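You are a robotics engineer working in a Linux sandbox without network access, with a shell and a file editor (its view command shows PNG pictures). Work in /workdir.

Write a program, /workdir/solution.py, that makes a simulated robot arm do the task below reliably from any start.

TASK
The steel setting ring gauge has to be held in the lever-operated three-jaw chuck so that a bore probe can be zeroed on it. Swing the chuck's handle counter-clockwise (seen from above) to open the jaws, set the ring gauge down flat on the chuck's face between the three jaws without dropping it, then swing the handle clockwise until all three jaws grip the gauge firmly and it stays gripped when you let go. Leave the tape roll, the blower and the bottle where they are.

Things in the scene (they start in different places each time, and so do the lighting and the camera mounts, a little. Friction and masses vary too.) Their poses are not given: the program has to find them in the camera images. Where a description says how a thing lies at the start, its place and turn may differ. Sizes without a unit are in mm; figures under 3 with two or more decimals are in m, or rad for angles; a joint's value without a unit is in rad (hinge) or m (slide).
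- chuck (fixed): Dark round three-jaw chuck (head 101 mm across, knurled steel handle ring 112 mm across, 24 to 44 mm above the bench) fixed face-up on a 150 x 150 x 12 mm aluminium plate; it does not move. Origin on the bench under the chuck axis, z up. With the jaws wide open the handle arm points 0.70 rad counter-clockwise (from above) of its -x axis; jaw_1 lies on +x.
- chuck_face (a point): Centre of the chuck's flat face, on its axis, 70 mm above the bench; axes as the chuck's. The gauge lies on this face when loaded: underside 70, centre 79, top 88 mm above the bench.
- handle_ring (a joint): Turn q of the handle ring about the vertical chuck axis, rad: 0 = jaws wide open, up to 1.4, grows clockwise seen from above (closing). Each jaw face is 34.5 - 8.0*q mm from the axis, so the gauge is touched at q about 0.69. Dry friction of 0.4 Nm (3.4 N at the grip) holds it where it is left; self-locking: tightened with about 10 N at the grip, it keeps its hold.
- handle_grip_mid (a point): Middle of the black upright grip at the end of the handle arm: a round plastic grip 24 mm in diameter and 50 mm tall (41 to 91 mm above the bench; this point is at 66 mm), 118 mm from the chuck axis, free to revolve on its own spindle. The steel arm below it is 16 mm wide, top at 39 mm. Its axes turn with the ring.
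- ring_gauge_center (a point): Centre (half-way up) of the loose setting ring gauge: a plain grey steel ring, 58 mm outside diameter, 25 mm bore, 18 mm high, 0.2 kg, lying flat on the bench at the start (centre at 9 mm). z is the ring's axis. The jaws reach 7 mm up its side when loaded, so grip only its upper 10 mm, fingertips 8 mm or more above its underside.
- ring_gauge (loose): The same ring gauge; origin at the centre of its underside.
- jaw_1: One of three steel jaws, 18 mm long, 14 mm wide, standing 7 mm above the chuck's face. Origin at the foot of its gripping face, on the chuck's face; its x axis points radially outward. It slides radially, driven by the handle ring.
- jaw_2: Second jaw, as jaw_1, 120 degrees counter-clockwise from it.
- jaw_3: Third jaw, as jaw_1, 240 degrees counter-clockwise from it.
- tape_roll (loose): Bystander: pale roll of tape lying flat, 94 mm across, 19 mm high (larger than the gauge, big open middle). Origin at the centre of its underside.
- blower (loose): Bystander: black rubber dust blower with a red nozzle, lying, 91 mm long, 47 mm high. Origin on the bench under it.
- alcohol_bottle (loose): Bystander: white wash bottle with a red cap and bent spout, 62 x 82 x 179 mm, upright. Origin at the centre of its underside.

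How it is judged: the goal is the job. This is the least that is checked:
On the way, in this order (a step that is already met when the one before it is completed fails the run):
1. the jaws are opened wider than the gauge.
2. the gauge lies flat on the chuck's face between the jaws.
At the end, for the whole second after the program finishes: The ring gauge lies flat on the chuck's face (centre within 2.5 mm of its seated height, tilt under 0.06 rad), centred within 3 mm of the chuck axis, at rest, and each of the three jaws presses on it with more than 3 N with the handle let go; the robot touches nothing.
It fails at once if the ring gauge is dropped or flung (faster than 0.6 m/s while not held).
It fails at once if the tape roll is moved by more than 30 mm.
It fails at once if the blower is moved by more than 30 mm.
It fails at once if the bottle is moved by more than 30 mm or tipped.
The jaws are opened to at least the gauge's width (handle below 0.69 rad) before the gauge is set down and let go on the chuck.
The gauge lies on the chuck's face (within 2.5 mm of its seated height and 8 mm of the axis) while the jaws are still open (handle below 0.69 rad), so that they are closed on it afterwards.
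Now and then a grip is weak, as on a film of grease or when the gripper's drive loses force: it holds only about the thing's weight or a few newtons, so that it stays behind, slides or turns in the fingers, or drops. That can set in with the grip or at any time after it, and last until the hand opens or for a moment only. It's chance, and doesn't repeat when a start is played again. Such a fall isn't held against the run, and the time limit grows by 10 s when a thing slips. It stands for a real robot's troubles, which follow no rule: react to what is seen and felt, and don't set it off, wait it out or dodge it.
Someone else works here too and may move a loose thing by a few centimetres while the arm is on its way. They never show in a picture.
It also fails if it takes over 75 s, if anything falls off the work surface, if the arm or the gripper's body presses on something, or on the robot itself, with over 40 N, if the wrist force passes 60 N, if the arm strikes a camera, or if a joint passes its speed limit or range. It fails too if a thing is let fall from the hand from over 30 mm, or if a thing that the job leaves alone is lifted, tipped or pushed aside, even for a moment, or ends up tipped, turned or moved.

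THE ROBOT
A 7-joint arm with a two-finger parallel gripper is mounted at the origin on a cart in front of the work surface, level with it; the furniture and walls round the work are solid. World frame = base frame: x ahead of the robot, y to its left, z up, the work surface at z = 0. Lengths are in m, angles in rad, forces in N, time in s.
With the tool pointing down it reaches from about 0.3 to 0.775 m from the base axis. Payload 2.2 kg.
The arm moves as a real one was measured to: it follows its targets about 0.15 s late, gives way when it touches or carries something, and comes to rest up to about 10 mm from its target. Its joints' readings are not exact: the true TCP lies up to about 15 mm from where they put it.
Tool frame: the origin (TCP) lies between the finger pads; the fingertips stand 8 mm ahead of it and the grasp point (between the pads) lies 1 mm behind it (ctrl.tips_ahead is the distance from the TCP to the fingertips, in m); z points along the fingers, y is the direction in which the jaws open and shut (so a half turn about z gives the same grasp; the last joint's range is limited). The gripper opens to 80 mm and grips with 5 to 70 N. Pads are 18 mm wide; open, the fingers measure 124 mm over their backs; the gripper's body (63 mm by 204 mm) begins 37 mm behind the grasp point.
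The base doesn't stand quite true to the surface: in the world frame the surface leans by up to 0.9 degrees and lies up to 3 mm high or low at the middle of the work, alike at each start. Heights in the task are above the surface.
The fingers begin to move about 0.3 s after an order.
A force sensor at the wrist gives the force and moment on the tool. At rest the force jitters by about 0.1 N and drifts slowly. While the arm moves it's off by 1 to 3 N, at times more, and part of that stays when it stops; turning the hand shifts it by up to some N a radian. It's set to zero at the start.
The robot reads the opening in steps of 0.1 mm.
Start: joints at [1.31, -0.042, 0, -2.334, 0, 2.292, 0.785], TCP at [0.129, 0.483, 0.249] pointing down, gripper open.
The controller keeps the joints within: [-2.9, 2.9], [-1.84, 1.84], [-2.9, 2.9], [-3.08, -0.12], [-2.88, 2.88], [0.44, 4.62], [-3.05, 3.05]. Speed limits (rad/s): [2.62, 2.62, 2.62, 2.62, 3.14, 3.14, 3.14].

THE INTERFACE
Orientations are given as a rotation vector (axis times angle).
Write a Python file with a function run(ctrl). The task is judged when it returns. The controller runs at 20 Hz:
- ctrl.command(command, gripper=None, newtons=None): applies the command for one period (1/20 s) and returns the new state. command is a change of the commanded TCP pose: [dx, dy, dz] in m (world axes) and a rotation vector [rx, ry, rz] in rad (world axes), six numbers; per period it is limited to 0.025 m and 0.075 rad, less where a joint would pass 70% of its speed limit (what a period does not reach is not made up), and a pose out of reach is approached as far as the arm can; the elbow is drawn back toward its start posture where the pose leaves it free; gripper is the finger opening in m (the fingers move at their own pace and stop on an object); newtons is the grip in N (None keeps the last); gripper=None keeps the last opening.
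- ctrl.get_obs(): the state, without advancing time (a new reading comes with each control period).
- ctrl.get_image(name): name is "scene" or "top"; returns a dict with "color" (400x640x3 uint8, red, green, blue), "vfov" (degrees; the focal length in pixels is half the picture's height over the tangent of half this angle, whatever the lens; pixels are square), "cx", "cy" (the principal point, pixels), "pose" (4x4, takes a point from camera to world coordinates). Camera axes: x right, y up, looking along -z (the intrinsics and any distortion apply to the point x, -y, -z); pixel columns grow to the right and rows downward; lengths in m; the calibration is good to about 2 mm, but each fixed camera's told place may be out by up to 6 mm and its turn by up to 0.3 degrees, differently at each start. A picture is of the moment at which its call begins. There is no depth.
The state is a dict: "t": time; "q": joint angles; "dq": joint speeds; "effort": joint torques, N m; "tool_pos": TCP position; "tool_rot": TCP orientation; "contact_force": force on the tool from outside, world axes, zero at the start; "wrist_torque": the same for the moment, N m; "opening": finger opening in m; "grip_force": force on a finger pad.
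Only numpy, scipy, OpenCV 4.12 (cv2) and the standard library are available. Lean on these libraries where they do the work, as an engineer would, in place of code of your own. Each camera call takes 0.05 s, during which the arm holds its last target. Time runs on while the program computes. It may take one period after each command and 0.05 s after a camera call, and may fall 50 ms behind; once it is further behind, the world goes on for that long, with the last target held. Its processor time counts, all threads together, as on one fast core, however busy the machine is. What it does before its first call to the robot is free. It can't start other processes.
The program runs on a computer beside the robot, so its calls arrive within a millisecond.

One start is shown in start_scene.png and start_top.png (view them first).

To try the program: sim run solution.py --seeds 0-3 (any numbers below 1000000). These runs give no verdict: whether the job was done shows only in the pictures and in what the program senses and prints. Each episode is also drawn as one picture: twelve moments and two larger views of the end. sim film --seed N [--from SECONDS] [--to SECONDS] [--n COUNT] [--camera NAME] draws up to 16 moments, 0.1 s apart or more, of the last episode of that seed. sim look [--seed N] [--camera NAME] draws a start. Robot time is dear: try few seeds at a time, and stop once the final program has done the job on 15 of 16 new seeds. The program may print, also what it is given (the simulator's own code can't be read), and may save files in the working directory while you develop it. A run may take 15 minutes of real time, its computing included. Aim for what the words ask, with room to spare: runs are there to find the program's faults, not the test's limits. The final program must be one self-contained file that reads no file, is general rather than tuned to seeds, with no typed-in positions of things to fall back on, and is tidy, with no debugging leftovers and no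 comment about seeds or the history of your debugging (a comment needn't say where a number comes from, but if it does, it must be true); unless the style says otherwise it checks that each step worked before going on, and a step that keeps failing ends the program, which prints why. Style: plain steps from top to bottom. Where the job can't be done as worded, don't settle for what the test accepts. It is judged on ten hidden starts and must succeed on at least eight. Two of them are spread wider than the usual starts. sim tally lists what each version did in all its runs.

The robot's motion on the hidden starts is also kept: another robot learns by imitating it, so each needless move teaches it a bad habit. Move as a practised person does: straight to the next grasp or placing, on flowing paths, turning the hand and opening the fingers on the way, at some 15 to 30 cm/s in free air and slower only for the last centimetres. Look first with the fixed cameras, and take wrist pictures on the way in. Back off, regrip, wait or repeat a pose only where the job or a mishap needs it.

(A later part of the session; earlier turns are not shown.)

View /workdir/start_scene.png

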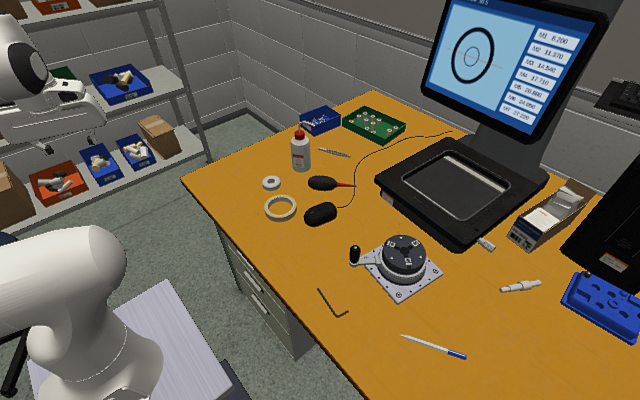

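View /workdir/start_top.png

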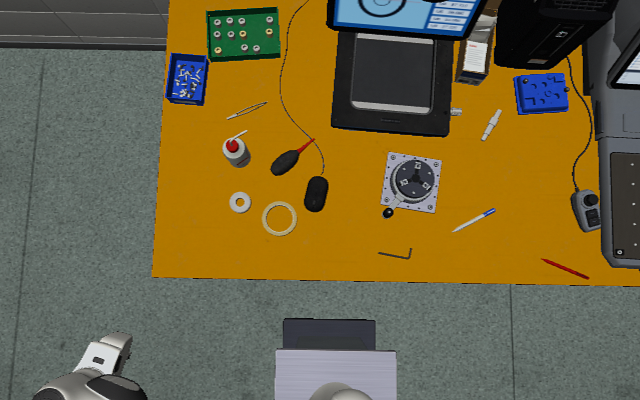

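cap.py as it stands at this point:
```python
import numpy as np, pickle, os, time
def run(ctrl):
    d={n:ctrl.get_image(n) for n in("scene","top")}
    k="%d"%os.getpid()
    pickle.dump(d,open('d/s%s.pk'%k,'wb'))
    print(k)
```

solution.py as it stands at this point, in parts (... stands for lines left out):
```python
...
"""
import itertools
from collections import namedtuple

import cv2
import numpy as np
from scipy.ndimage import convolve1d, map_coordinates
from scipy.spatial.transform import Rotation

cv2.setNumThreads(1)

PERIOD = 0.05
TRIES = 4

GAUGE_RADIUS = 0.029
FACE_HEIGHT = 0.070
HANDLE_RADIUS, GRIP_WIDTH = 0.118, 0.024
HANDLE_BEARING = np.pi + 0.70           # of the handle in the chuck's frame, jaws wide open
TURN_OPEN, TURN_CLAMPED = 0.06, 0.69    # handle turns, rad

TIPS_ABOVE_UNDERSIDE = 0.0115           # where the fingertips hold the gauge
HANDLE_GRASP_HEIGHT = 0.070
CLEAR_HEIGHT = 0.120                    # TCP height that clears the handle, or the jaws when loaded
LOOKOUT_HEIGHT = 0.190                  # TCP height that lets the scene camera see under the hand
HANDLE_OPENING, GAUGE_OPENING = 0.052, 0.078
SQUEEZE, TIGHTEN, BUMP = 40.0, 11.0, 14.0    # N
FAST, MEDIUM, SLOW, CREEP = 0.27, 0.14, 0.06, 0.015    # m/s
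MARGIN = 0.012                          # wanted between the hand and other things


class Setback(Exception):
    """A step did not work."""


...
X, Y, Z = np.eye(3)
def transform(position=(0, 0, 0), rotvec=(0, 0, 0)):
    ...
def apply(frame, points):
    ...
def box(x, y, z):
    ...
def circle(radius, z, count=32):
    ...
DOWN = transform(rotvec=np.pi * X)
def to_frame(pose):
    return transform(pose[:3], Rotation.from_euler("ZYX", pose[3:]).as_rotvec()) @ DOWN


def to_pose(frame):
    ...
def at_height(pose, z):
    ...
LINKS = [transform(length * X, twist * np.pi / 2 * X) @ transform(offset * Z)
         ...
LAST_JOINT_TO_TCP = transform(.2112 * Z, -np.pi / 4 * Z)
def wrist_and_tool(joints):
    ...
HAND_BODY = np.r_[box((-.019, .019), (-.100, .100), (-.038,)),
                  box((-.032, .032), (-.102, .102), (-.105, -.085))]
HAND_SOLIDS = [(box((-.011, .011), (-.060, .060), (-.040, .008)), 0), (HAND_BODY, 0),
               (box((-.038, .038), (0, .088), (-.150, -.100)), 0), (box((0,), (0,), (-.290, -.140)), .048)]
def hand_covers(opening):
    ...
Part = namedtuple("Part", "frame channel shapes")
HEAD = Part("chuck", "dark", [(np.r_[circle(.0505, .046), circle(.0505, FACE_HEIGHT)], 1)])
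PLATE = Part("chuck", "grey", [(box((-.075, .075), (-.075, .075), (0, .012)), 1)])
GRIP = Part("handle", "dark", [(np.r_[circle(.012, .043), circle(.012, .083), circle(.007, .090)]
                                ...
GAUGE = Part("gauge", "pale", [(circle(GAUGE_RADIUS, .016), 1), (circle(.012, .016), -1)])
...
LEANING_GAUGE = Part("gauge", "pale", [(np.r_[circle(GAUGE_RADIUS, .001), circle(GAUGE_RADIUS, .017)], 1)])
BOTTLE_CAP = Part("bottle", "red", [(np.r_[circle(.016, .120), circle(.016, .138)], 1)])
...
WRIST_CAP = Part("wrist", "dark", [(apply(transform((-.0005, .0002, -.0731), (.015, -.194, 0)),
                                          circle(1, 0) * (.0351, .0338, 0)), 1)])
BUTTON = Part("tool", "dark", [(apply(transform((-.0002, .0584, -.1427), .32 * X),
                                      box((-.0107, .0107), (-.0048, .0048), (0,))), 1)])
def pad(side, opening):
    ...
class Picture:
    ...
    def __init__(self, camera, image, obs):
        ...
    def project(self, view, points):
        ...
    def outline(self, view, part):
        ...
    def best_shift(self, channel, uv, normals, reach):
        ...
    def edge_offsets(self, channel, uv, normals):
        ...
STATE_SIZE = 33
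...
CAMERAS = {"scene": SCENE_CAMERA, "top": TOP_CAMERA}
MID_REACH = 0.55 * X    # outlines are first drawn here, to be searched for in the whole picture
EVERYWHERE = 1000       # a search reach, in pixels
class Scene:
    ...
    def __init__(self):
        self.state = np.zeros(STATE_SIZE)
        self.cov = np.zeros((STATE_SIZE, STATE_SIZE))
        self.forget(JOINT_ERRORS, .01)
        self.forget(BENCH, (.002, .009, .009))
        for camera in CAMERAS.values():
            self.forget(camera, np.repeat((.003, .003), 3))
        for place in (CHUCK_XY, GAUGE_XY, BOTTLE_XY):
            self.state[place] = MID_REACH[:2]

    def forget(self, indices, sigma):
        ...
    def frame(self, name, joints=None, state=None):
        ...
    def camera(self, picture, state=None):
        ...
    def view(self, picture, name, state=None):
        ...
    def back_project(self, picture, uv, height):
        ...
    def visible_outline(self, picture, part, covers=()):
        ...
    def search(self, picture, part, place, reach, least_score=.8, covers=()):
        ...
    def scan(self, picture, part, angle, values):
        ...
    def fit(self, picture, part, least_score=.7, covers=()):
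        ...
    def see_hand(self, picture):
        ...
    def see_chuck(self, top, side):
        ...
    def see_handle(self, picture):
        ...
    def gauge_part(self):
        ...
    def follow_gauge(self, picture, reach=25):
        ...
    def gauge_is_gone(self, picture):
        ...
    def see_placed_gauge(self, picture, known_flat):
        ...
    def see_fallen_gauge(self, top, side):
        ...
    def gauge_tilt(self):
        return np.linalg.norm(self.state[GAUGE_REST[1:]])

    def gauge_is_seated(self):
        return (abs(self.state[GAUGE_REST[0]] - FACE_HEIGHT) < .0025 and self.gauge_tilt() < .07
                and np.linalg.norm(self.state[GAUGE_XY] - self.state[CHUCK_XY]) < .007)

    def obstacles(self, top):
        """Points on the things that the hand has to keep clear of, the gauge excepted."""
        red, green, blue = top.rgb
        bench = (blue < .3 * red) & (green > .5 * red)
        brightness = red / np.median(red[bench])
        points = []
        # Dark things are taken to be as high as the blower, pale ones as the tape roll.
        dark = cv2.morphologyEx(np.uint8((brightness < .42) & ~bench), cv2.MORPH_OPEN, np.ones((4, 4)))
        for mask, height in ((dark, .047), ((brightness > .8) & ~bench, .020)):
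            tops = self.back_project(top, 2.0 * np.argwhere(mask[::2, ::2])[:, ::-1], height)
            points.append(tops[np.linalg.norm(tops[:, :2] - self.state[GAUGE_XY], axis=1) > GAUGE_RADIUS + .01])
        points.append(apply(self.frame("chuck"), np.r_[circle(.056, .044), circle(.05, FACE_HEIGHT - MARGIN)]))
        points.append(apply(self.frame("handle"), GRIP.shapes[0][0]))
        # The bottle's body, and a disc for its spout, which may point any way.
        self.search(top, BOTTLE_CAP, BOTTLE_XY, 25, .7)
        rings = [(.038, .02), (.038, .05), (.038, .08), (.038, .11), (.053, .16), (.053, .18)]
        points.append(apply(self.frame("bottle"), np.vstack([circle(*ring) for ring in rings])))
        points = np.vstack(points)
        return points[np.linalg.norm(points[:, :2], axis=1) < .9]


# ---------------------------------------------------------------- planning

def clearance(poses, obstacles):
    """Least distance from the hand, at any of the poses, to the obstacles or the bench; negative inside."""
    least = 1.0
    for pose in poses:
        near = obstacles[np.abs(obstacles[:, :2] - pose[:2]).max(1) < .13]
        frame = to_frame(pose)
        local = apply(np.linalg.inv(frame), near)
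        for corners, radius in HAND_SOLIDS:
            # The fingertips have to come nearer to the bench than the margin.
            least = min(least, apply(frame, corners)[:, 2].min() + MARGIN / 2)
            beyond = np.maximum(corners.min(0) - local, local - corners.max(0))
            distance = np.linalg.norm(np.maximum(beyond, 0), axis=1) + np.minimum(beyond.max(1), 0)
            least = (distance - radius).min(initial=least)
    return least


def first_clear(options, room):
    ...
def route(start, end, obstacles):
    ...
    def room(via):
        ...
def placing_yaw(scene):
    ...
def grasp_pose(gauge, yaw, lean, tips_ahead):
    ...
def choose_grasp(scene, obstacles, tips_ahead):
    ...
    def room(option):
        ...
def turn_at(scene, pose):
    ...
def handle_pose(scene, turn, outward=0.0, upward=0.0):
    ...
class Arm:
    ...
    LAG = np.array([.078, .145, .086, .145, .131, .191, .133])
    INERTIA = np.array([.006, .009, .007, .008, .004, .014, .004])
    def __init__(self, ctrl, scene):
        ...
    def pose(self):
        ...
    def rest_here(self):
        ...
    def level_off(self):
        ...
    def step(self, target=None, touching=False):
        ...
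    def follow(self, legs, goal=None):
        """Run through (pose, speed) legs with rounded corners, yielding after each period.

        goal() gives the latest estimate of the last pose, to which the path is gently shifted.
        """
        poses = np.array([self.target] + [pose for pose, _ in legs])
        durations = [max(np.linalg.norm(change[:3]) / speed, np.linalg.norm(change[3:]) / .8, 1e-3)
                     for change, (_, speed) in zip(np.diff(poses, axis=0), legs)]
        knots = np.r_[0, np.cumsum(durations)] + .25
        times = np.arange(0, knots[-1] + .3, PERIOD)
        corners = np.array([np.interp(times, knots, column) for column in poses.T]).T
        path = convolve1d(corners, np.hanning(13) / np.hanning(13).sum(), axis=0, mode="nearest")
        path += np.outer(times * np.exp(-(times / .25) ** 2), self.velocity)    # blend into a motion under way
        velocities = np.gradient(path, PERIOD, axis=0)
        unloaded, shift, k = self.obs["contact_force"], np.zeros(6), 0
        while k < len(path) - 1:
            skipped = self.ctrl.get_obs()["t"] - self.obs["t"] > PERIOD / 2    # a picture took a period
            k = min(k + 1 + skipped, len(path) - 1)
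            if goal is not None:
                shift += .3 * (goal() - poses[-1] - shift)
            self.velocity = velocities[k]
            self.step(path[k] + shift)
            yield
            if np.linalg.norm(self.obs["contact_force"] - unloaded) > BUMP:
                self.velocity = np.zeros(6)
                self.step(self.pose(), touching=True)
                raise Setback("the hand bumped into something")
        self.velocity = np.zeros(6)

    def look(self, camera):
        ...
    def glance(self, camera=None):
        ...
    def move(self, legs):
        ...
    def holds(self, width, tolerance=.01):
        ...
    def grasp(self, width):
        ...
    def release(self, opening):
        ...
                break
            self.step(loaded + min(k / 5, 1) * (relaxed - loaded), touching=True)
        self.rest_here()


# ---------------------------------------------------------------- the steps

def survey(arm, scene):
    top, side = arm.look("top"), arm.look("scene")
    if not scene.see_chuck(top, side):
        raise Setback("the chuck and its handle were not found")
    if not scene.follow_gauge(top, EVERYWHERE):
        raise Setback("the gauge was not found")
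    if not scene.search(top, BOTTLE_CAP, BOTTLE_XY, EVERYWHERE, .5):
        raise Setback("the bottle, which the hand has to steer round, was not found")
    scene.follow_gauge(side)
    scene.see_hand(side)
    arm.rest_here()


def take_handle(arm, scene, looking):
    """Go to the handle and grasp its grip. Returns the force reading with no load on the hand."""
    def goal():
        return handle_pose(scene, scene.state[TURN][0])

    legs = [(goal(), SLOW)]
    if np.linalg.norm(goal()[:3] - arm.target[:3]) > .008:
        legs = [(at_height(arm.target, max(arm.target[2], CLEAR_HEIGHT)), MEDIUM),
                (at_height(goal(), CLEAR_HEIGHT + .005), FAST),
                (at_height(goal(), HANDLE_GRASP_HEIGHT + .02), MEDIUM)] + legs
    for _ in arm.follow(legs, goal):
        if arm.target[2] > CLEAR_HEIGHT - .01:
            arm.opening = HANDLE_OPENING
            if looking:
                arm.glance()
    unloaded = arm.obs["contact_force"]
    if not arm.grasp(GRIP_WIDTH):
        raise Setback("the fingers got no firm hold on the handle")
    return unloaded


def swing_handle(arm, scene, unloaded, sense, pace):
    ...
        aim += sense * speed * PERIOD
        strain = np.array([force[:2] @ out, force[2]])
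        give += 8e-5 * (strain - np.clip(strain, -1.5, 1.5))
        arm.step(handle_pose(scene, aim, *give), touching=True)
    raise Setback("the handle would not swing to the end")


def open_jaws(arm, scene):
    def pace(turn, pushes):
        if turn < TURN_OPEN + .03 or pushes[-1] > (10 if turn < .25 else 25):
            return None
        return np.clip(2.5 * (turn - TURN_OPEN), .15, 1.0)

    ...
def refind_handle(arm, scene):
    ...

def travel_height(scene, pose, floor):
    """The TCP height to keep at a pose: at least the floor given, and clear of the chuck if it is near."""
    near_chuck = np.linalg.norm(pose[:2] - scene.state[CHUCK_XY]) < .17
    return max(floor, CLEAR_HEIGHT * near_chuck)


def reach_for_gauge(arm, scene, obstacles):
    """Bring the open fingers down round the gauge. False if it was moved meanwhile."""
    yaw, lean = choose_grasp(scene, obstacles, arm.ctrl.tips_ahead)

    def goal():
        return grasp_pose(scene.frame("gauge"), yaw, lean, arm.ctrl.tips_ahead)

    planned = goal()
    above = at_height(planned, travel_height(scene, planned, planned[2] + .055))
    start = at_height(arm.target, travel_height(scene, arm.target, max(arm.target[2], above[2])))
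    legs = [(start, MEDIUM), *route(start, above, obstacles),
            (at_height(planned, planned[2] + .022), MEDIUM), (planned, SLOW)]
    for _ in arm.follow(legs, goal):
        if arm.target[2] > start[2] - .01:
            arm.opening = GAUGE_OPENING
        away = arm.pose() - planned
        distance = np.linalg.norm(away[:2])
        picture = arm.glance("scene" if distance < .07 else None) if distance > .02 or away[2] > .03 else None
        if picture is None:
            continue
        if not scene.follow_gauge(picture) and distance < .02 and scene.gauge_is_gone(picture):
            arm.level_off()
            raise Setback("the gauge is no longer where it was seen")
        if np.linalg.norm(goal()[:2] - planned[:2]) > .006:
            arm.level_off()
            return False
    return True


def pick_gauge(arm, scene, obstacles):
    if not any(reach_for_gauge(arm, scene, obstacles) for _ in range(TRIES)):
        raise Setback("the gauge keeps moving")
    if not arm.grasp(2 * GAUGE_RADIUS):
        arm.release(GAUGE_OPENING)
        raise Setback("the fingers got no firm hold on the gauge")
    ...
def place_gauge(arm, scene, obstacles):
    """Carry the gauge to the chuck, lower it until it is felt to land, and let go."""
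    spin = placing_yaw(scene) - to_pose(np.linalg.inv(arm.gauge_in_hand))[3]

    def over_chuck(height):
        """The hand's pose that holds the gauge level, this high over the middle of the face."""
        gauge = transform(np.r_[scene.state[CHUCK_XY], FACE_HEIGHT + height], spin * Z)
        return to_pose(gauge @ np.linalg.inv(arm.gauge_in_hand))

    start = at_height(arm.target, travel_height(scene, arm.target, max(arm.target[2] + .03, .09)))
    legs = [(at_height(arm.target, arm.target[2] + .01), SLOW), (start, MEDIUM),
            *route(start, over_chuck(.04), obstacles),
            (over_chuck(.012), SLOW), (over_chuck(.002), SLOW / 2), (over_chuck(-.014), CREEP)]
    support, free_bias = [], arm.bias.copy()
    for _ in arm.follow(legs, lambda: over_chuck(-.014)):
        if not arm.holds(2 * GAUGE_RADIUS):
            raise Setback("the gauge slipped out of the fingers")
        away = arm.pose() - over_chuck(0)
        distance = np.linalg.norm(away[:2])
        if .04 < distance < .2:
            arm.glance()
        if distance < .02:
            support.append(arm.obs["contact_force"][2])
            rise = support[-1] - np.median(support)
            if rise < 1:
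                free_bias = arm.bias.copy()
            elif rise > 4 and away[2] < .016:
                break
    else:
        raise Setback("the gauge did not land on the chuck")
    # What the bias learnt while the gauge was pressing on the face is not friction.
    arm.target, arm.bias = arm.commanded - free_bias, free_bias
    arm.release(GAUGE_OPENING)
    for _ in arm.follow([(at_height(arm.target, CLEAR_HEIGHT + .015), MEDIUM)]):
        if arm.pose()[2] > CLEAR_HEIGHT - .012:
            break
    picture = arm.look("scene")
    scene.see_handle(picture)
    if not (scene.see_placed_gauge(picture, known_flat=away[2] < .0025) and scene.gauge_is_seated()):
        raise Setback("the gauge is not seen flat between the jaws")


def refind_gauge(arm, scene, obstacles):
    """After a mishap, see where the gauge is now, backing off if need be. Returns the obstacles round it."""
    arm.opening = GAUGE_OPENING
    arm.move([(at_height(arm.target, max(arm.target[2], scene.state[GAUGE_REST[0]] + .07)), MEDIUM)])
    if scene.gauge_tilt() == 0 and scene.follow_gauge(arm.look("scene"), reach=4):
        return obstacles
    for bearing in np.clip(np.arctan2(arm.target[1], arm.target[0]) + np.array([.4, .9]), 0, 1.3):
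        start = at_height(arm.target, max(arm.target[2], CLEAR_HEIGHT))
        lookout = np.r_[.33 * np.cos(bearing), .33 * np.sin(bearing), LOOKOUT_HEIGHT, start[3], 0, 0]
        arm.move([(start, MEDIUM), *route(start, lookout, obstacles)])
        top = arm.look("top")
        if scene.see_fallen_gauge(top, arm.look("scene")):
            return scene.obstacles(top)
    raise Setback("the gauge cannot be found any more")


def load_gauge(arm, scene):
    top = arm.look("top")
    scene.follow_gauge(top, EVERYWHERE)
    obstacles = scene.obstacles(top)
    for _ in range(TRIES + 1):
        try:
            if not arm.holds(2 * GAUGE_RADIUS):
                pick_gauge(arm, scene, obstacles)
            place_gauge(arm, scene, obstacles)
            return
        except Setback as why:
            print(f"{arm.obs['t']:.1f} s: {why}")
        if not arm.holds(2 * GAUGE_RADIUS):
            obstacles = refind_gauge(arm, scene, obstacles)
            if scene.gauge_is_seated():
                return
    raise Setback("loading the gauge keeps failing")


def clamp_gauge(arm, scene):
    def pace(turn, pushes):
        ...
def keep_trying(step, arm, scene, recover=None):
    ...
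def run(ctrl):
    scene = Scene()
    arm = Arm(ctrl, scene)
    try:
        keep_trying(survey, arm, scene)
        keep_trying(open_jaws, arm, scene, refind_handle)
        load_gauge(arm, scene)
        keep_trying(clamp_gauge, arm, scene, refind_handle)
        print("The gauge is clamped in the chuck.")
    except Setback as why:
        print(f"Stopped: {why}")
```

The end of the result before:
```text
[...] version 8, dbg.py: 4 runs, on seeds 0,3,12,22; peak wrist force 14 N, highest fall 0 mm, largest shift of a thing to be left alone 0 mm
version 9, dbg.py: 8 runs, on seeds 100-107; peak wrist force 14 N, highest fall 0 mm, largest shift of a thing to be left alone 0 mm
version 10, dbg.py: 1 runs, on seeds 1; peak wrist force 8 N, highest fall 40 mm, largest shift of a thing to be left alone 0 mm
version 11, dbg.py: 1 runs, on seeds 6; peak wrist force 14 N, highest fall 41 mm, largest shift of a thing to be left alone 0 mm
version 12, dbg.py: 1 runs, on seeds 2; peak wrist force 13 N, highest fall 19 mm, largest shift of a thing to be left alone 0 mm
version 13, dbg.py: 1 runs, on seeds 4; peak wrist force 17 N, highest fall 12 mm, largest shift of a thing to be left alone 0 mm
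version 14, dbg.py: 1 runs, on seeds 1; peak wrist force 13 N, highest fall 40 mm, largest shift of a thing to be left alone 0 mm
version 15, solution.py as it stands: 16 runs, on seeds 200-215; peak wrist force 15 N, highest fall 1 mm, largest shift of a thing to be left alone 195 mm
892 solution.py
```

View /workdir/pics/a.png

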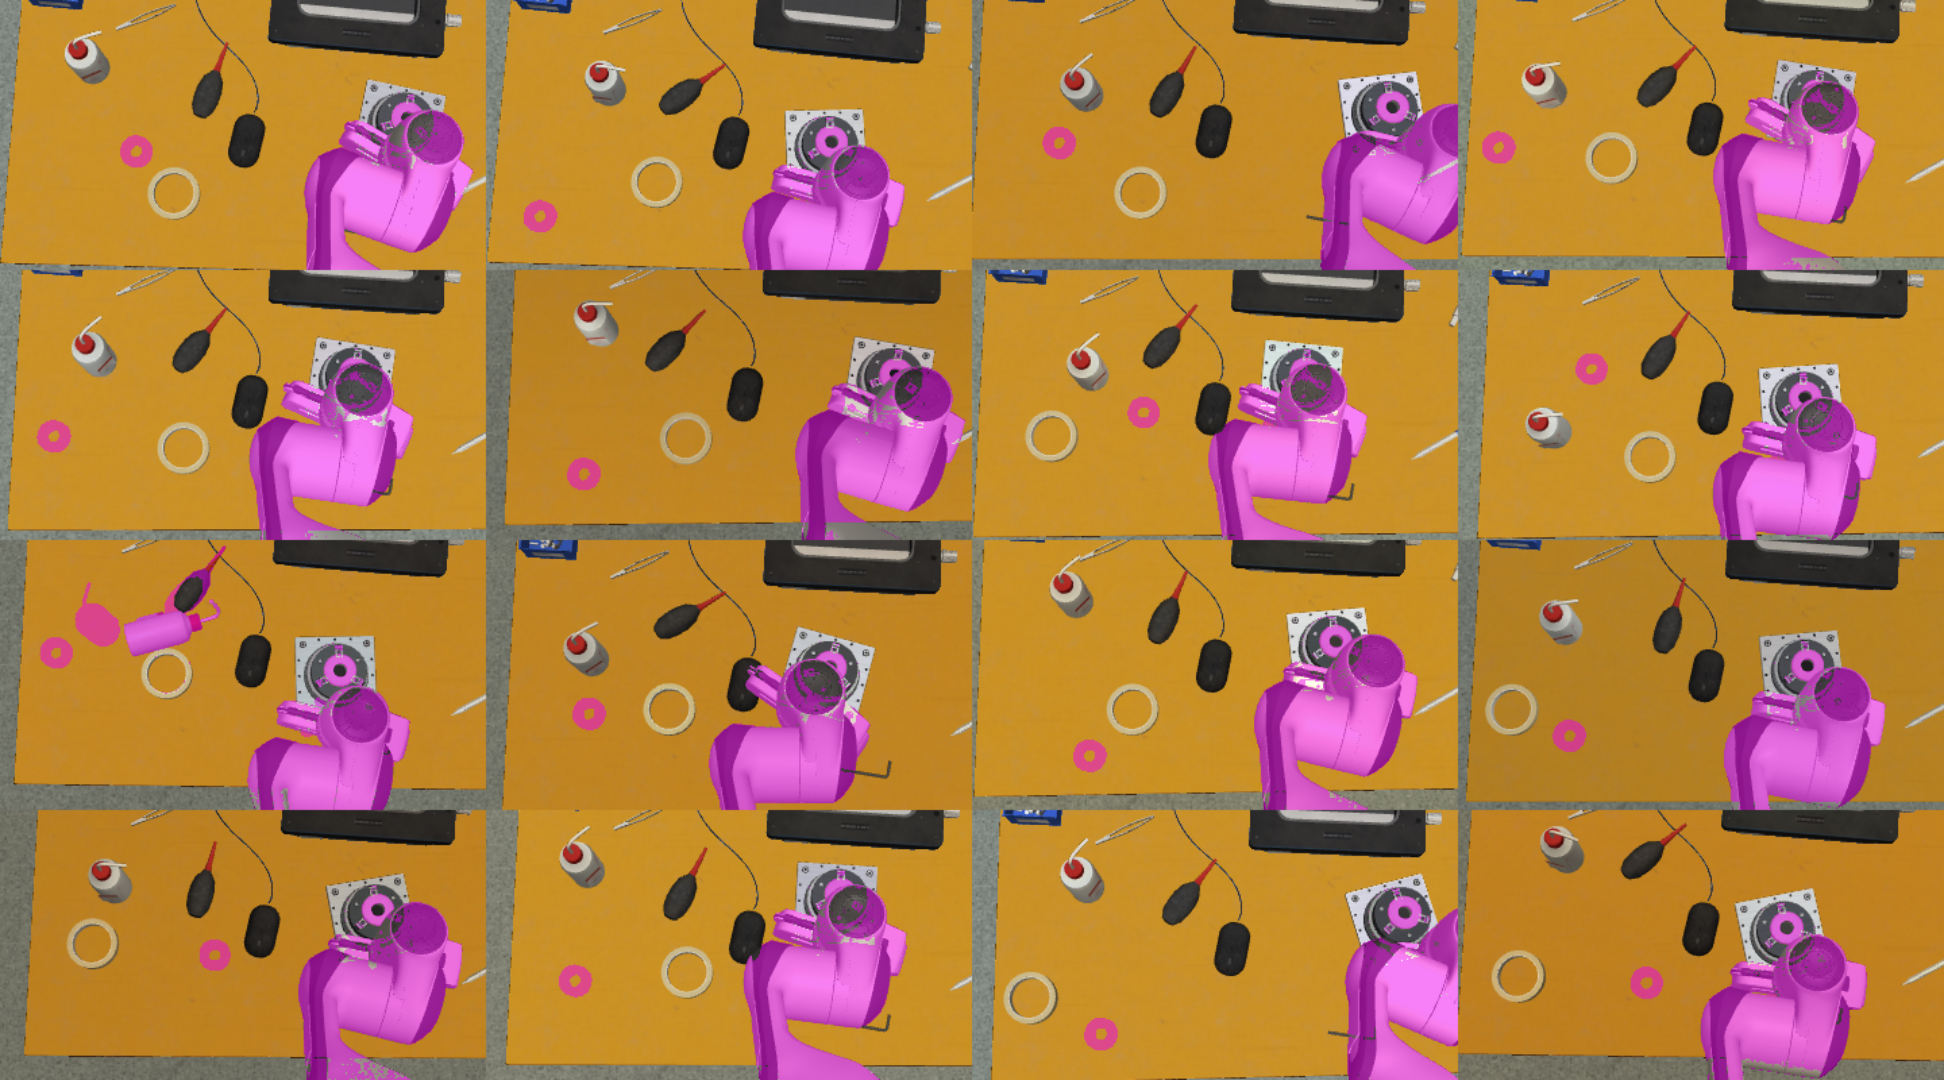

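```bash
cd /workdir; sim film --seed 208 --from 8.5 --to 13.5 --n 16 --camera top; cp $(ls -t pics/part*208.png|head -1) pics/a.png;  sim film --seed 208 --from 8.5 --to 13.5 --n 16; cp $(ls -t pics/part*208.png|head -1) pics/b.png
sim run cap.py --seeds 202,203,207,208 > cap.log; python3 - <<'E'
import re,os
for s,k in re.findall(r'seed (\d+):.*?printed:\s+(\d+)',open('cap.log').read(),re.S): os.rename(f'd/s{k}.pk',f'd/i{s}.pk')
E
sed -n '/^def route/,/^def turn_at/p' solution.py
```

View /workdir/pics/a.png

View /workdir/pics/b.png

```text
picture: /workdir/pics/part_19_208.png
picture: /workdir/pics/part_20_208.png
def route(start, end, obstacles):
    """Legs from start to end: straight, or bowed sideways where something stands in the way."""
    along = end[:2] - start[:2]
    sideways = np.r_[-along[1], along[0], 0, 0, 0, 0] / (np.linalg.norm(along) + 1e-9)
    vias = [start + share * (end - start) + bow * sideways
            for bow in (0, .04, -.04, .08, -.08, .12, -.12) for share in (.5, .75)]
    slack = max(MARGIN - clearance([start, end], obstacles), 0) + .001

    def room(via):
        return slack + clearance(np.r_[np.linspace(start, via, 7), np.linspace(via, end, 9)], obstacles)

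    return [(first_clear(vias, room), FAST), (end, FAST)]


def placing_yaw(scene):
    """The hand's yaw that puts both fingers between jaws and lets the scene camera see past them."""
    return (scene.state[CHUCK_YAW][0] - .35) % (np.pi / 3) + .35


def grasp_pose(gauge, yaw, lean, tips_ahead):
    """The hand's pose on the gauge's upper half. A lean about the closing axis dips a pad's corner."""
    height = TIPS_ABOVE_UNDERSIDE + tips_ahead + .005 * abs(lean)
    return to_pose(gauge @ to_frame(np.array([0, 0, height, yaw, lean, 0])))


def choose_grasp(scene, obstacles, tips_ahead):
    """Yaw and lean, as near as the neighbours allow to an upright hand already turned for placing."""
    options = sorted(itertools.product(np.arange(-1.6, 1.61, .2), (0, .12, -.12, .24, -.24)),
                     key=lambda option: abs(option[0]) + 8 * abs(option[1]))
    gauge, yaw = scene.frame("gauge"), placing_yaw(scene)

    def room(option):
        pose = grasp_pose(gauge, yaw + option[0], option[1], tips_ahead)
        return clearance([at_height(pose, pose[2] + lift) for lift in (0, .05)], obstacles)

    turn, lean = first_clear(options, room)
    return yaw + turn, lean


def turn_at(scene, pose):
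```

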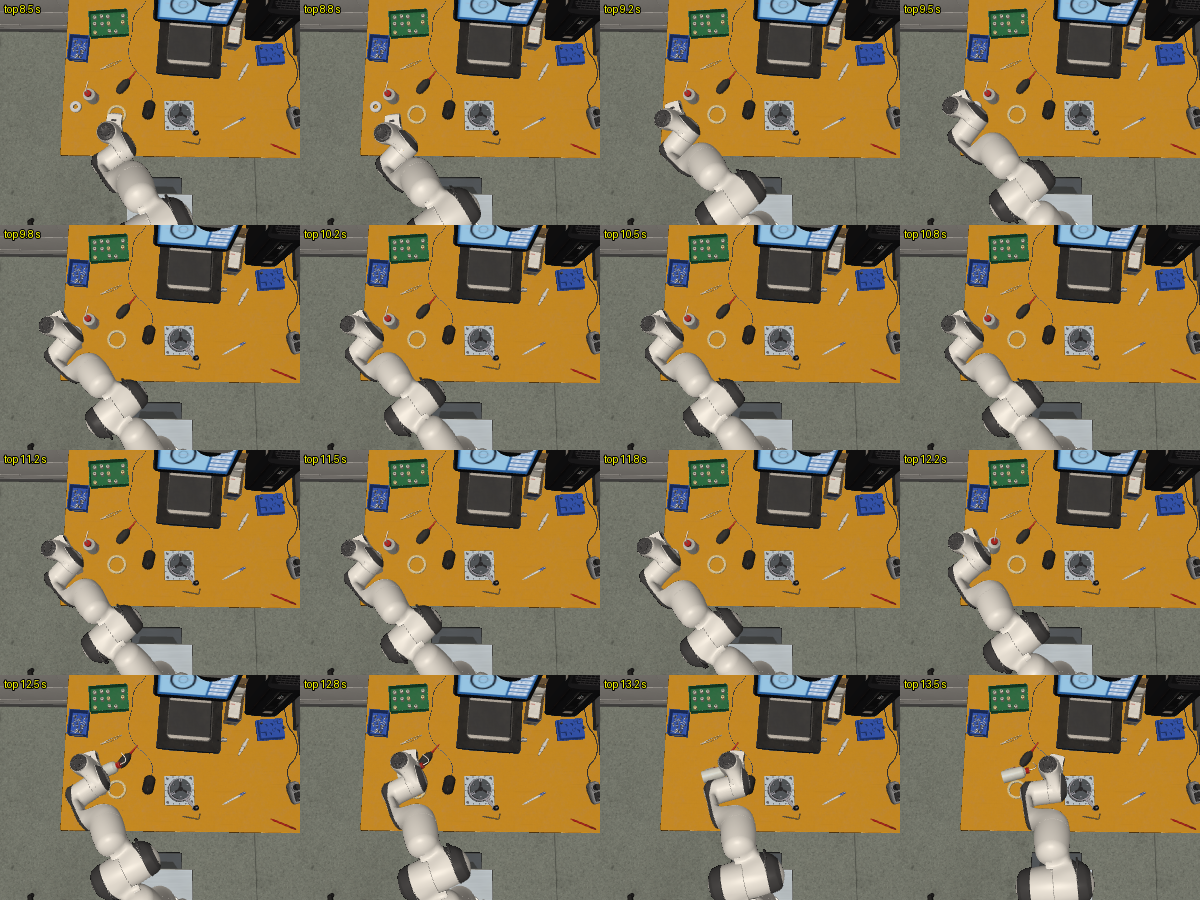

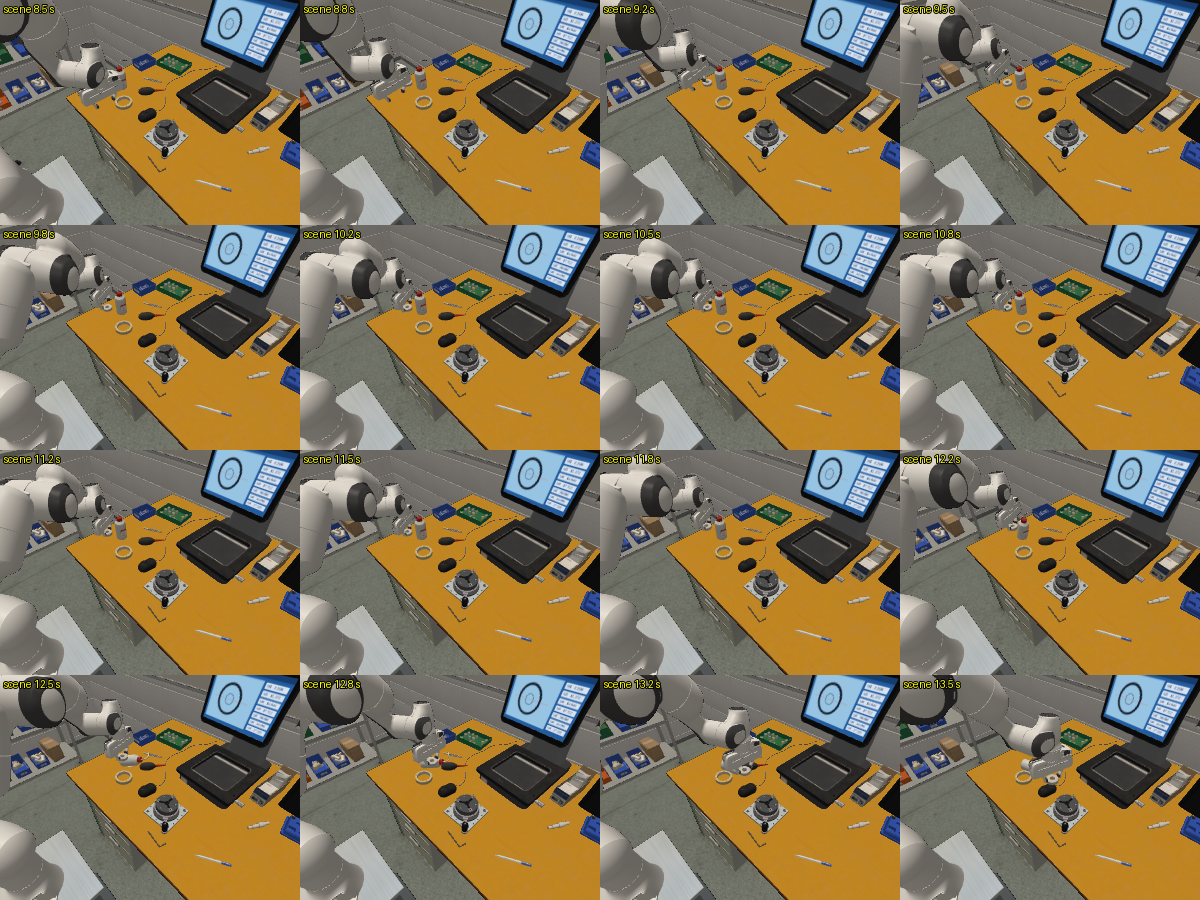

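```bash
cd /workdir; cp solution.py v15.py; python3 - <<'E'
s=open('solution.py').read()
def rep(a,b):
    global s
    assert a in s,a
    s=s.replace(a,b)
rep('transform(pose[:3], Rotation.from_euler("ZYX", pose[3:])','transform(pose[..., :3], Rotation.from_euler("ZYX", pose[..., 3:])')
a=s.index("def clearance(");b=s.index("def placing_yaw")
s=s[:a]+'''def smooth_path(start, legs):
    """The poses, one a period, that run through (pose, speed) legs with rounded corners."""
    poses = np.array([start] + [pose for pose, _ in legs])
    durations = [max(np.linalg.norm(change[:3]) / speed, np.linalg.norm(change[3:]) / TURN_RATE, 1e-3)
                 for change, (_, speed) in zip(np.diff(poses, axis=0), legs)]
    knots = np.r_[0, np.cumsum(durations)] + .25
    times = np.arange(0, knots[-1] + .3, PERIOD)
    corners = np.array([np.interp(times, knots, column) for column in poses.T]).T
    return convolve1d(corners, np.hanning(13) / np.hanning(13).sum(), axis=0, mode="nearest")


def clearances(poses, obstacles):
    """For each pose, the distance from the hand to the obstacles or the bench; negative inside."""
    poses = np.array(poses)
    frames = to_frame(poses)
    high = obstacles[obstacles[:, 2] > poses[:, 2].min() - .04]
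    k, near = np.nonzero(cdist(poses[:, :2], high[:, :2]) < .15)
    local = np.einsum("nji,nj->ni", frames[k, :3, :3], high[near] - poses[k, :3])
    least = np.ones(len(poses))
    for corners, radius in HAND_SOLIDS:
        # The fingertips have to come nearer to the bench than the margin.
        least = np.minimum(least, apply(frames, corners)[..., 2].min(1) + MARGIN / 2)
        beyond = np.maximum(corners.min(0) - local, local - corners.max(0))
        distance = np.linalg.norm(np.maximum(beyond, 0), axis=1) + np.minimum(beyond.max(1), 0)
        np.minimum.at(least, k, distance - radius)
    return least


def first_clear(options, room, what):
    """The first option with room to spare, or else the roomiest, provided that it has any."""
    tried = []
    for option in options:
        tried.append((room(option), option))
        if tried[-1][0] >= MARGIN:
            break
    most, option = max(tried, key=lambda entry: entry[0])
    if most < -.005:    # the obstacles are drawn larger than they are by more than this
        raise Setback(f"there is no room for {what}")
    return option


def route(start, end, obstacles):
    """Legs from start to end: straight, else by the shortest clear bow sideways, else over the top."""
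    along = end[:2] - start[:2]
    sideways = np.r_[-along[1], along[0], 0, 0, 0, 0] / (np.linalg.norm(along) + 1e-9)
    vias = [start + share * (end - start) + bow * sideways
            for bow in (-.18, -.14, -.1, -.06, -.03, .03, .06, .1, .14, .18) for share in (0, .12, .3, .7, .88, 1)]
    vias = [via for via in vias if .32 < np.linalg.norm(via[:2]) < .75]
    vias.sort(key=lambda via: np.linalg.norm((via - start)[:2]) + np.linalg.norm((end - via)[:2]))
    over = [at_height(start, OVER_BOTTLE_HEIGHT), at_height(end, OVER_BOTTLE_HEIGHT)]
    options = [[(pose, FAST) for pose in way + [end]] for way in [[]] + [[via] for via in vias] + [over]]
    tight_ends = max(MARGIN + .002 - clearances([start, end], obstacles).min(), 0)

    def room(legs):
        path = smooth_path(start, legs)
        # The faster the hand goes, the further it strays from its path.
        stray = .03 * np.linalg.norm(np.gradient(path[:, :3], PERIOD, axis=0), axis=1)
        return (clearances(path, obstacles) - stray).min() + min(tight_ends, MARGIN)

    return first_clear(options, room, "the hand to pass")


'''+s[b:]
rep("from scipy.spatial.transform","from scipy.spatial.distance import cdist\nfrom scipy.spatial.transform")
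rep("MARGIN = 0.012 ","TURN_RATE = 0.8                         # of the hand in free air, rad/s\nMARGIN = 0.012 ")
rep("HANDLE_OPENING, GAUGE_OPENING =","OVER_BOTTLE_HEIGHT = 0.235\nHANDLE_OPENING, GAUGE_OPENING =")
rep("""        return clearance([at_height(pose, pose[2] + lift) for lift in (0, .05)], obstacles)

    turn, lean = first_clear(options, room)""","""        return clearances([at_height(pose, pose[2] + lift) for lift in (0, .035, .07)], scene.obstacles).min()

    turn, lean = first_clear(options, room, "the fingers round the gauge")""")
a=s.index("        poses = np.array([self.target] + ");b=s.index("        path += np.outer")
s=s[:a]+"""        path = smooth_path(self.target, legs)
        times = PERIOD * np.arange(len(path))
"""+s[b:]
rep("goal() - poses[-1] - shift","goal() - legs[-1][0] - shift")
rep("Run through (pose, speed) legs with rounded corners, yielding","Run through (pose, speed) legs, yielding")
# obstacles live in the scene
rep('''    def obstacles(self, top):
        """Points on''','''    def see_obstacles(self, top):
        """Collect points on''')
rep("        return points[np.linalg.norm(points[:, :2], axis=1) < .9]\n",'''        self.obstacles = points[np.linalg.norm(points[:, :2], axis=1) < .9]

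    def bottle_is_in_place(self, top):
        outline = self.visible_outline(top, BOTTLE_CAP)
        return top.best_shift(BOTTLE_CAP.channel, *outline[1:], 3)[1] > .5
''')
rep("        self.forget(JOINT_ERRORS, .01)\n","        self.obstacles = None\n        self.forget(JOINT_ERRORS, .01)\n")
s=s.replace("(arm, scene, obstacles)","(arm, scene)").replace("choose_grasp(scene, obstacles, ","choose_grasp(scene, ")
for x in("route(start, above, ","route(start, over_chuck(.04), ","route(start, lookout, "): rep(x+"obstacles)",x+"scene.obstacles)")
rep(' backing off if need be. Returns the obstacles round it."""',' backing off if need be."""')
rep("        return obstacles\n","        return\n");rep("            return scene.obstacles(top)\n","            scene.see_obstacles(top)\n            return\n")
rep("    obstacles = scene.obstacles(top)\n","    scene.see_obstacles(top)\n");rep("obstacles = refind_gauge(","refind_gauge(")
rep("    scene.see_hand(side)\n    arm.rest_here()","    scene.see_hand(side)\n    scene.see_obstacles(top)\n    arm.rest_here()")
rep("""        legs = [(at_height(arm.target, max(arm.target[2], CLEAR_HEIGHT)), MEDIUM),
                (at_height(goal(), CLEAR_HEIGHT + .005), FAST),
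""","""        start = at_height(arm.target, max(arm.target[2], CLEAR_HEIGHT))
        legs = [(start, MEDIUM), *route(start, at_height(goal(), CLEAR_HEIGHT + .005), scene.obstacles),
""")
rep("""        print("The gauge is clamped in the chuck.")
""","""        print("The gauge is clamped in the chuck.")
        if not scene.bottle_is_in_place(arm.look("top")):
            print("But the bottle is no longer seen standing where it was.")
""")
open('solution.py','w').write(s)
E
cat > off4.py <<'E'
from solution import *
import pickle,time,glob
np.set_printoptions(precision=0,suppress=True,linewidth=200)
q0=np.array([1.30989,-.04242,0,-2.33644,0,2.29235,.78542])
def plan(sc):
    t=time.process_time();y,l=choose_grasp(sc,.008);g=grasp_pose(sc.frame('gauge'),y,l,.008)
    a=at_height(handle_pose(sc,.08),.12);b=at_height(g,g[2]+.055);r1=route(a,b,sc.obstacles);t1=time.process_time()
    c=np.r_[sc.state[CHUCK_XY],.13,placing_yaw(sc),l,0];r2=route(at_height(g,.09),c,sc.obstacles);t2=time.process_time()
    p1=smooth_path(a,r1+[(at_height(g,g[2]+.022),MEDIUM),(g,SLOW)]);p2=smooth_path(g,[(at_height(g,.03),SLOW),(at_height(g,.09),MEDIUM)]+r2)
    bot=sc.obstacles[-192:];bot=bot[bot[:,2]>0]
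    ex=lambda r,s:sum(np.linalg.norm(np.diff([s[:3]]+[p[:3] for p,_ in r],axis=0),axis=1))-np.linalg.norm(s[:3]-r[-1][0][:3])
    return [y-placing_yaw(sc),l,len(r1),len(r2),ex(r1,a),ex(r2,at_height(g,.09)),clearances([g],sc.obstacles)[0],clearances(p1,sc.obstacles).min(),clearances(p2,sc.obstacles).min(),t1-t,t2-t1]
S=[]
for s in list(range(24))+[202,203,207,208]:
    d=pickle.load(open(f'd/i{s}.pk','rb'));o=dict(q=q0,opening=.0805)
    top,side=Picture('top',d['top'],o),Picture('scene',d['scene'],o);sc=Scene()
    assert sc.see_chuck(top,side) and sc.follow_gauge(top,EVERYWHERE) and sc.search(top,BOTTLE_CAP,BOTTLE_XY,EVERYWHERE,.5);sc.follow_gauge(side);sc.see_obstacles(top)
    r0=route(to_pose(sc.frame('tool',q0)),at_height(handle_pose(sc,sc.state[TURN][0]),.125),sc.obstacles)
    sc.state[TURN]=.08;sc.see_obstacles(top);S.append(sc)
    r3=route(np.r_[sc.state[CHUCK_XY],.132,1,0,0],at_height(handle_pose(sc,.05),.125),sc.obstacles)
    print(s,sc.bottle_is_in_place(top),len(r0),len(r3),sc.state[GAUGE_XY]*1e3,sc.state[BOTTLE_XY]*1e3,'turn %.1f lean %.2f legs %d %d extra %.3f %.3f clr %.3f %.3f %.3f t %.2f %.2f'%tuple(plan(sc)))
rng=np.random.default_rng(0);R=[];bad=[]
sc=S[10];base=sc.obstacles[:-192];base=base[base[:,1]<.1]
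ring=np.vstack([circle(*r) for r in[(.038, .02), (.038, .05), (.038, .08), (.038, .11), (.053, .16), (.053, .18)]])
for i in range(300):
    b=rng.uniform((.52,.24),(.72,.42));an=rng.uniform(0,6.3);dd=rng.uniform(.085,.16);g=b+dd*np.array([np.cos(an),np.sin(an)])
    if not(.4<g[0]<.65 and .14<g[1]<.47 and np.hypot(*g)<.76): continue
    sc.state[GAUGE_XY]=g;sc.obstacles=np.r_[base,ring+[*b,0]]
    try: R.append(plan(sc)+[dd,an])
    except Setback as e: bad.append((str(e),round(dd,3),round(an,1)))
R=np.array(R);np.set_printoptions(precision=3);print(len(R),bad);print(np.percentile(R,[0,5,50,95,100],axis=0));print(R[np.argsort(R[:,7:9].min(1))[:6]])
E
OMP_NUM_THREADS=1 python3 off4.py
```

```text
0 True 1 1 [570. 241.] [672. 289.] turn -0.4 lean -0.12 legs 2 1 extra 0.005 0.000 clr 0.013 0.013 0.013 t 0.04 0.00
1 True 1 1 [463. 339.] [674. 287.] turn -0.0 lean 0.00 legs 1 1 extra 0.000 0.000 clr 0.017 0.017 0.017 t 0.01 0.00
2 True 1 1 [505. 436.] [687. 304.] turn -0.0 lean 0.00 legs 2 1 extra 0.003 0.000 clr 0.017 0.017 0.017 t 0.01 0.00
3 True 1 1 [483. 255.] [673. 294.] turn -0.0 lean 0.00 legs 1 1 extra 0.000 0.000 clr 0.017 0.017 0.017 t 0.01 0.00
4 True 1 1 [481. 313.] [662. 291.] turn -0.0 lean 0.00 legs 2 1 extra 0.004 0.000 clr 0.017 0.017 0.017 t 0.01 0.00
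5 True 1 1 [420. 282.] [694. 283.] turn -0.0 lean 0.00 legs 2 1 extra 0.009 0.000 clr 0.017 0.017 0.017 t 0.04 0.00
6 True 1 1 [446. 385.] [635. 341.] turn -0.0 lean 0.00 legs 2 1 extra 0.004 0.000 clr 0.017 0.017 0.017 t 0.01 0.00
7 True 1 1 [494. 372.] [657. 360.] turn -0.0 lean 0.00 legs 2 1 extra 0.004 0.000 clr 0.017 0.017 0.017 t 0.02 0.00
8 True 1 1 [463. 160.] [662. 333.] turn -0.0 lean 0.00 legs 2 1 extra 0.006 0.000 clr 0.017 0.017 0.017 t 0.01 0.00
9 True 1 1 [541. 396.] [617. 307.] turn 0.6 lean 0.00 legs 2 2 extra 0.157 0.212 clr 0.014 0.014 0.014 t 0.36 0.10
10 True 1 1 [412. 227.] [627. 365.] turn -0.0 lean 0.00 legs 2 1 extra 0.010 0.000 clr 0.017 0.017 0.017 t 0.02 0.00
11 True 1 1 [465. 246.] [630. 358.] turn -0.0 lean 0.00 legs 2 1 extra 0.010 0.000 clr 0.017 0.017 0.017 t 0.04 0.00
12 True 1 1 [618. 339.] [699. 305.] turn -1.0 lean -0.24 legs 2 2 extra 0.031 0.005 clr 0.016 0.016 0.016 t 0.17 0.01
13 True 1 1 [563. 310.] [689. 312.] turn -0.4 lean 0.00 legs 1 1 extra 0.000 0.000 clr 0.017 0.017 0.017 t 0.01 0.00
14 True 1 1 [461. 458.] [707. 335.] turn -0.0 lean 0.00 legs 1 1 extra 0.000 0.000 clr 0.017 0.017 0.017 t 0.01 0.00
15 True 1 1 [484. 139.] [689. 311.] turn 0.6 lean 0.00 legs 2 1 extra 0.006 0.000 clr 0.013 0.013 0.013 t 0.02 0.00
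16 True 1 1 [587. 348.] [698. 345.] turn -0.4 lean -0.12 legs 1 1 extra 0.000 0.000 clr 0.017 0.015 0.014 t 0.02 0.00
17 True 1 1 [427. 303.] [608. 298.] turn -0.0 lean 0.00 legs 2 1 extra 0.003 0.000 clr 0.017 0.017 0.017 t 0.02 0.00
18 True 1 1 [435. 386.] [656. 361.] turn -0.0 lean 0.00 legs 2 1 extra 0.007 -0.000 clr 0.017 0.017 0.017 t 0.03 0.00
19 True 1 1 [566. 413.] [669. 352.] turn -0.8 lean 0.00 legs 2 2 extra 0.031 0.003 clr 0.013 0.013 0.013 t 0.14 0.00
20 True 1 1 [404. 352.] [676. 274.] turn -0.0 lean 0.00 legs 2 1 extra 0.004 -0.000 clr 0.017 0.017 0.017 t 0.02 0.00
21 True 1 1 [567. 174.] [652. 293.] turn -0.0 lean 0.00 legs 2 1 extra 0.006 0.000 clr 0.017 0.017 0.017 t 0.01 0.00
22 True 1 1 [581. 391.] [677. 341.] turn 1.0 lean 0.12 legs 2 2 extra 0.108 0.109 clr 0.017 0.016 0.015 t 0.31 0.06
23 True 1 1 [573. 318.] [690. 354.] turn -0.0 lean 0.00 legs 1 1 extra 0.000 0.000 clr 0.014 0.014 0.014 t 0.01 0.00
202 True 1 1 [544. 345.] [635. 300.] turn 1.2 lean 0.12 legs 2 2 extra 0.096 0.103 clr 0.017 0.017 0.017 t 0.31 0.07
203 True 1 1 [531. 445.] [637. 357.] turn 1.0 lean 0.00 legs 3 2 extra 0.274 0.153 clr 0.017 0.017 0.017 t 0.37 0.08
207 True 1 1 [642. 290.] [523. 359.] turn 0.8 lean 0.00 legs 1 1 extra 0.000 0.000 clr 0.017 0.017 0.017 t 0.01 0.00
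208 True 1 1 [580. 430.] [624. 344.] turn 0.8 lean 0.12 legs 2 2 extra 0.150 0.210 clr 0.012 0.012 0.012 t 0.35 0.11
145 []
[[-1.    -0.24   1.     1.    -0.    -0.     0.012  0.011  0.011  0.007  0.002  0.086  0.417]
 [-0.8   -0.24   1.     1.     0.    -0.     0.013  0.013  0.012  0.008  0.002  0.091  1.53 ]
 [-0.     0.     2.     1.     0.006  0.     0.017  0.017  0.017  0.029  0.003  0.117  3.473]
 [ 1.     0.12   3.     3.     0.274  0.249  0.017  0.017  0.017  0.366  0.116  0.153  5.244]
 [ 1.2    0.24   3.     3.     0.274  0.249  0.017  0.017  0.017  0.409  0.14   0.16   6.163]]
[[-0.     0.24   3.     3.     0.273  0.249  0.016  0.011  0.011  0.359  0.105  0.086  0.901]
 [-0.2    0.24   2.     3.     0.066  0.248  0.016  0.016  0.011  0.375  0.102  0.088  0.417]
 [ 0.6    0.     2.     2.     0.109  0.159  0.012  0.012  0.012  0.246  0.097  0.149  2.305]
 [ 1.2    0.12   2.     2.     0.158  0.118  0.012  0.012  0.012  0.368  0.073  0.096  2.118]
 [-0.     0.     2.     1.     0.01   0.     0.012  0.012  0.012  0.03   0.003  0.113  3.929]
 [-0.8    0.12   2.     2.     0.032  0.022  0.012  0.012  0.012  0.128  0.017  0.097  5.954]]
```

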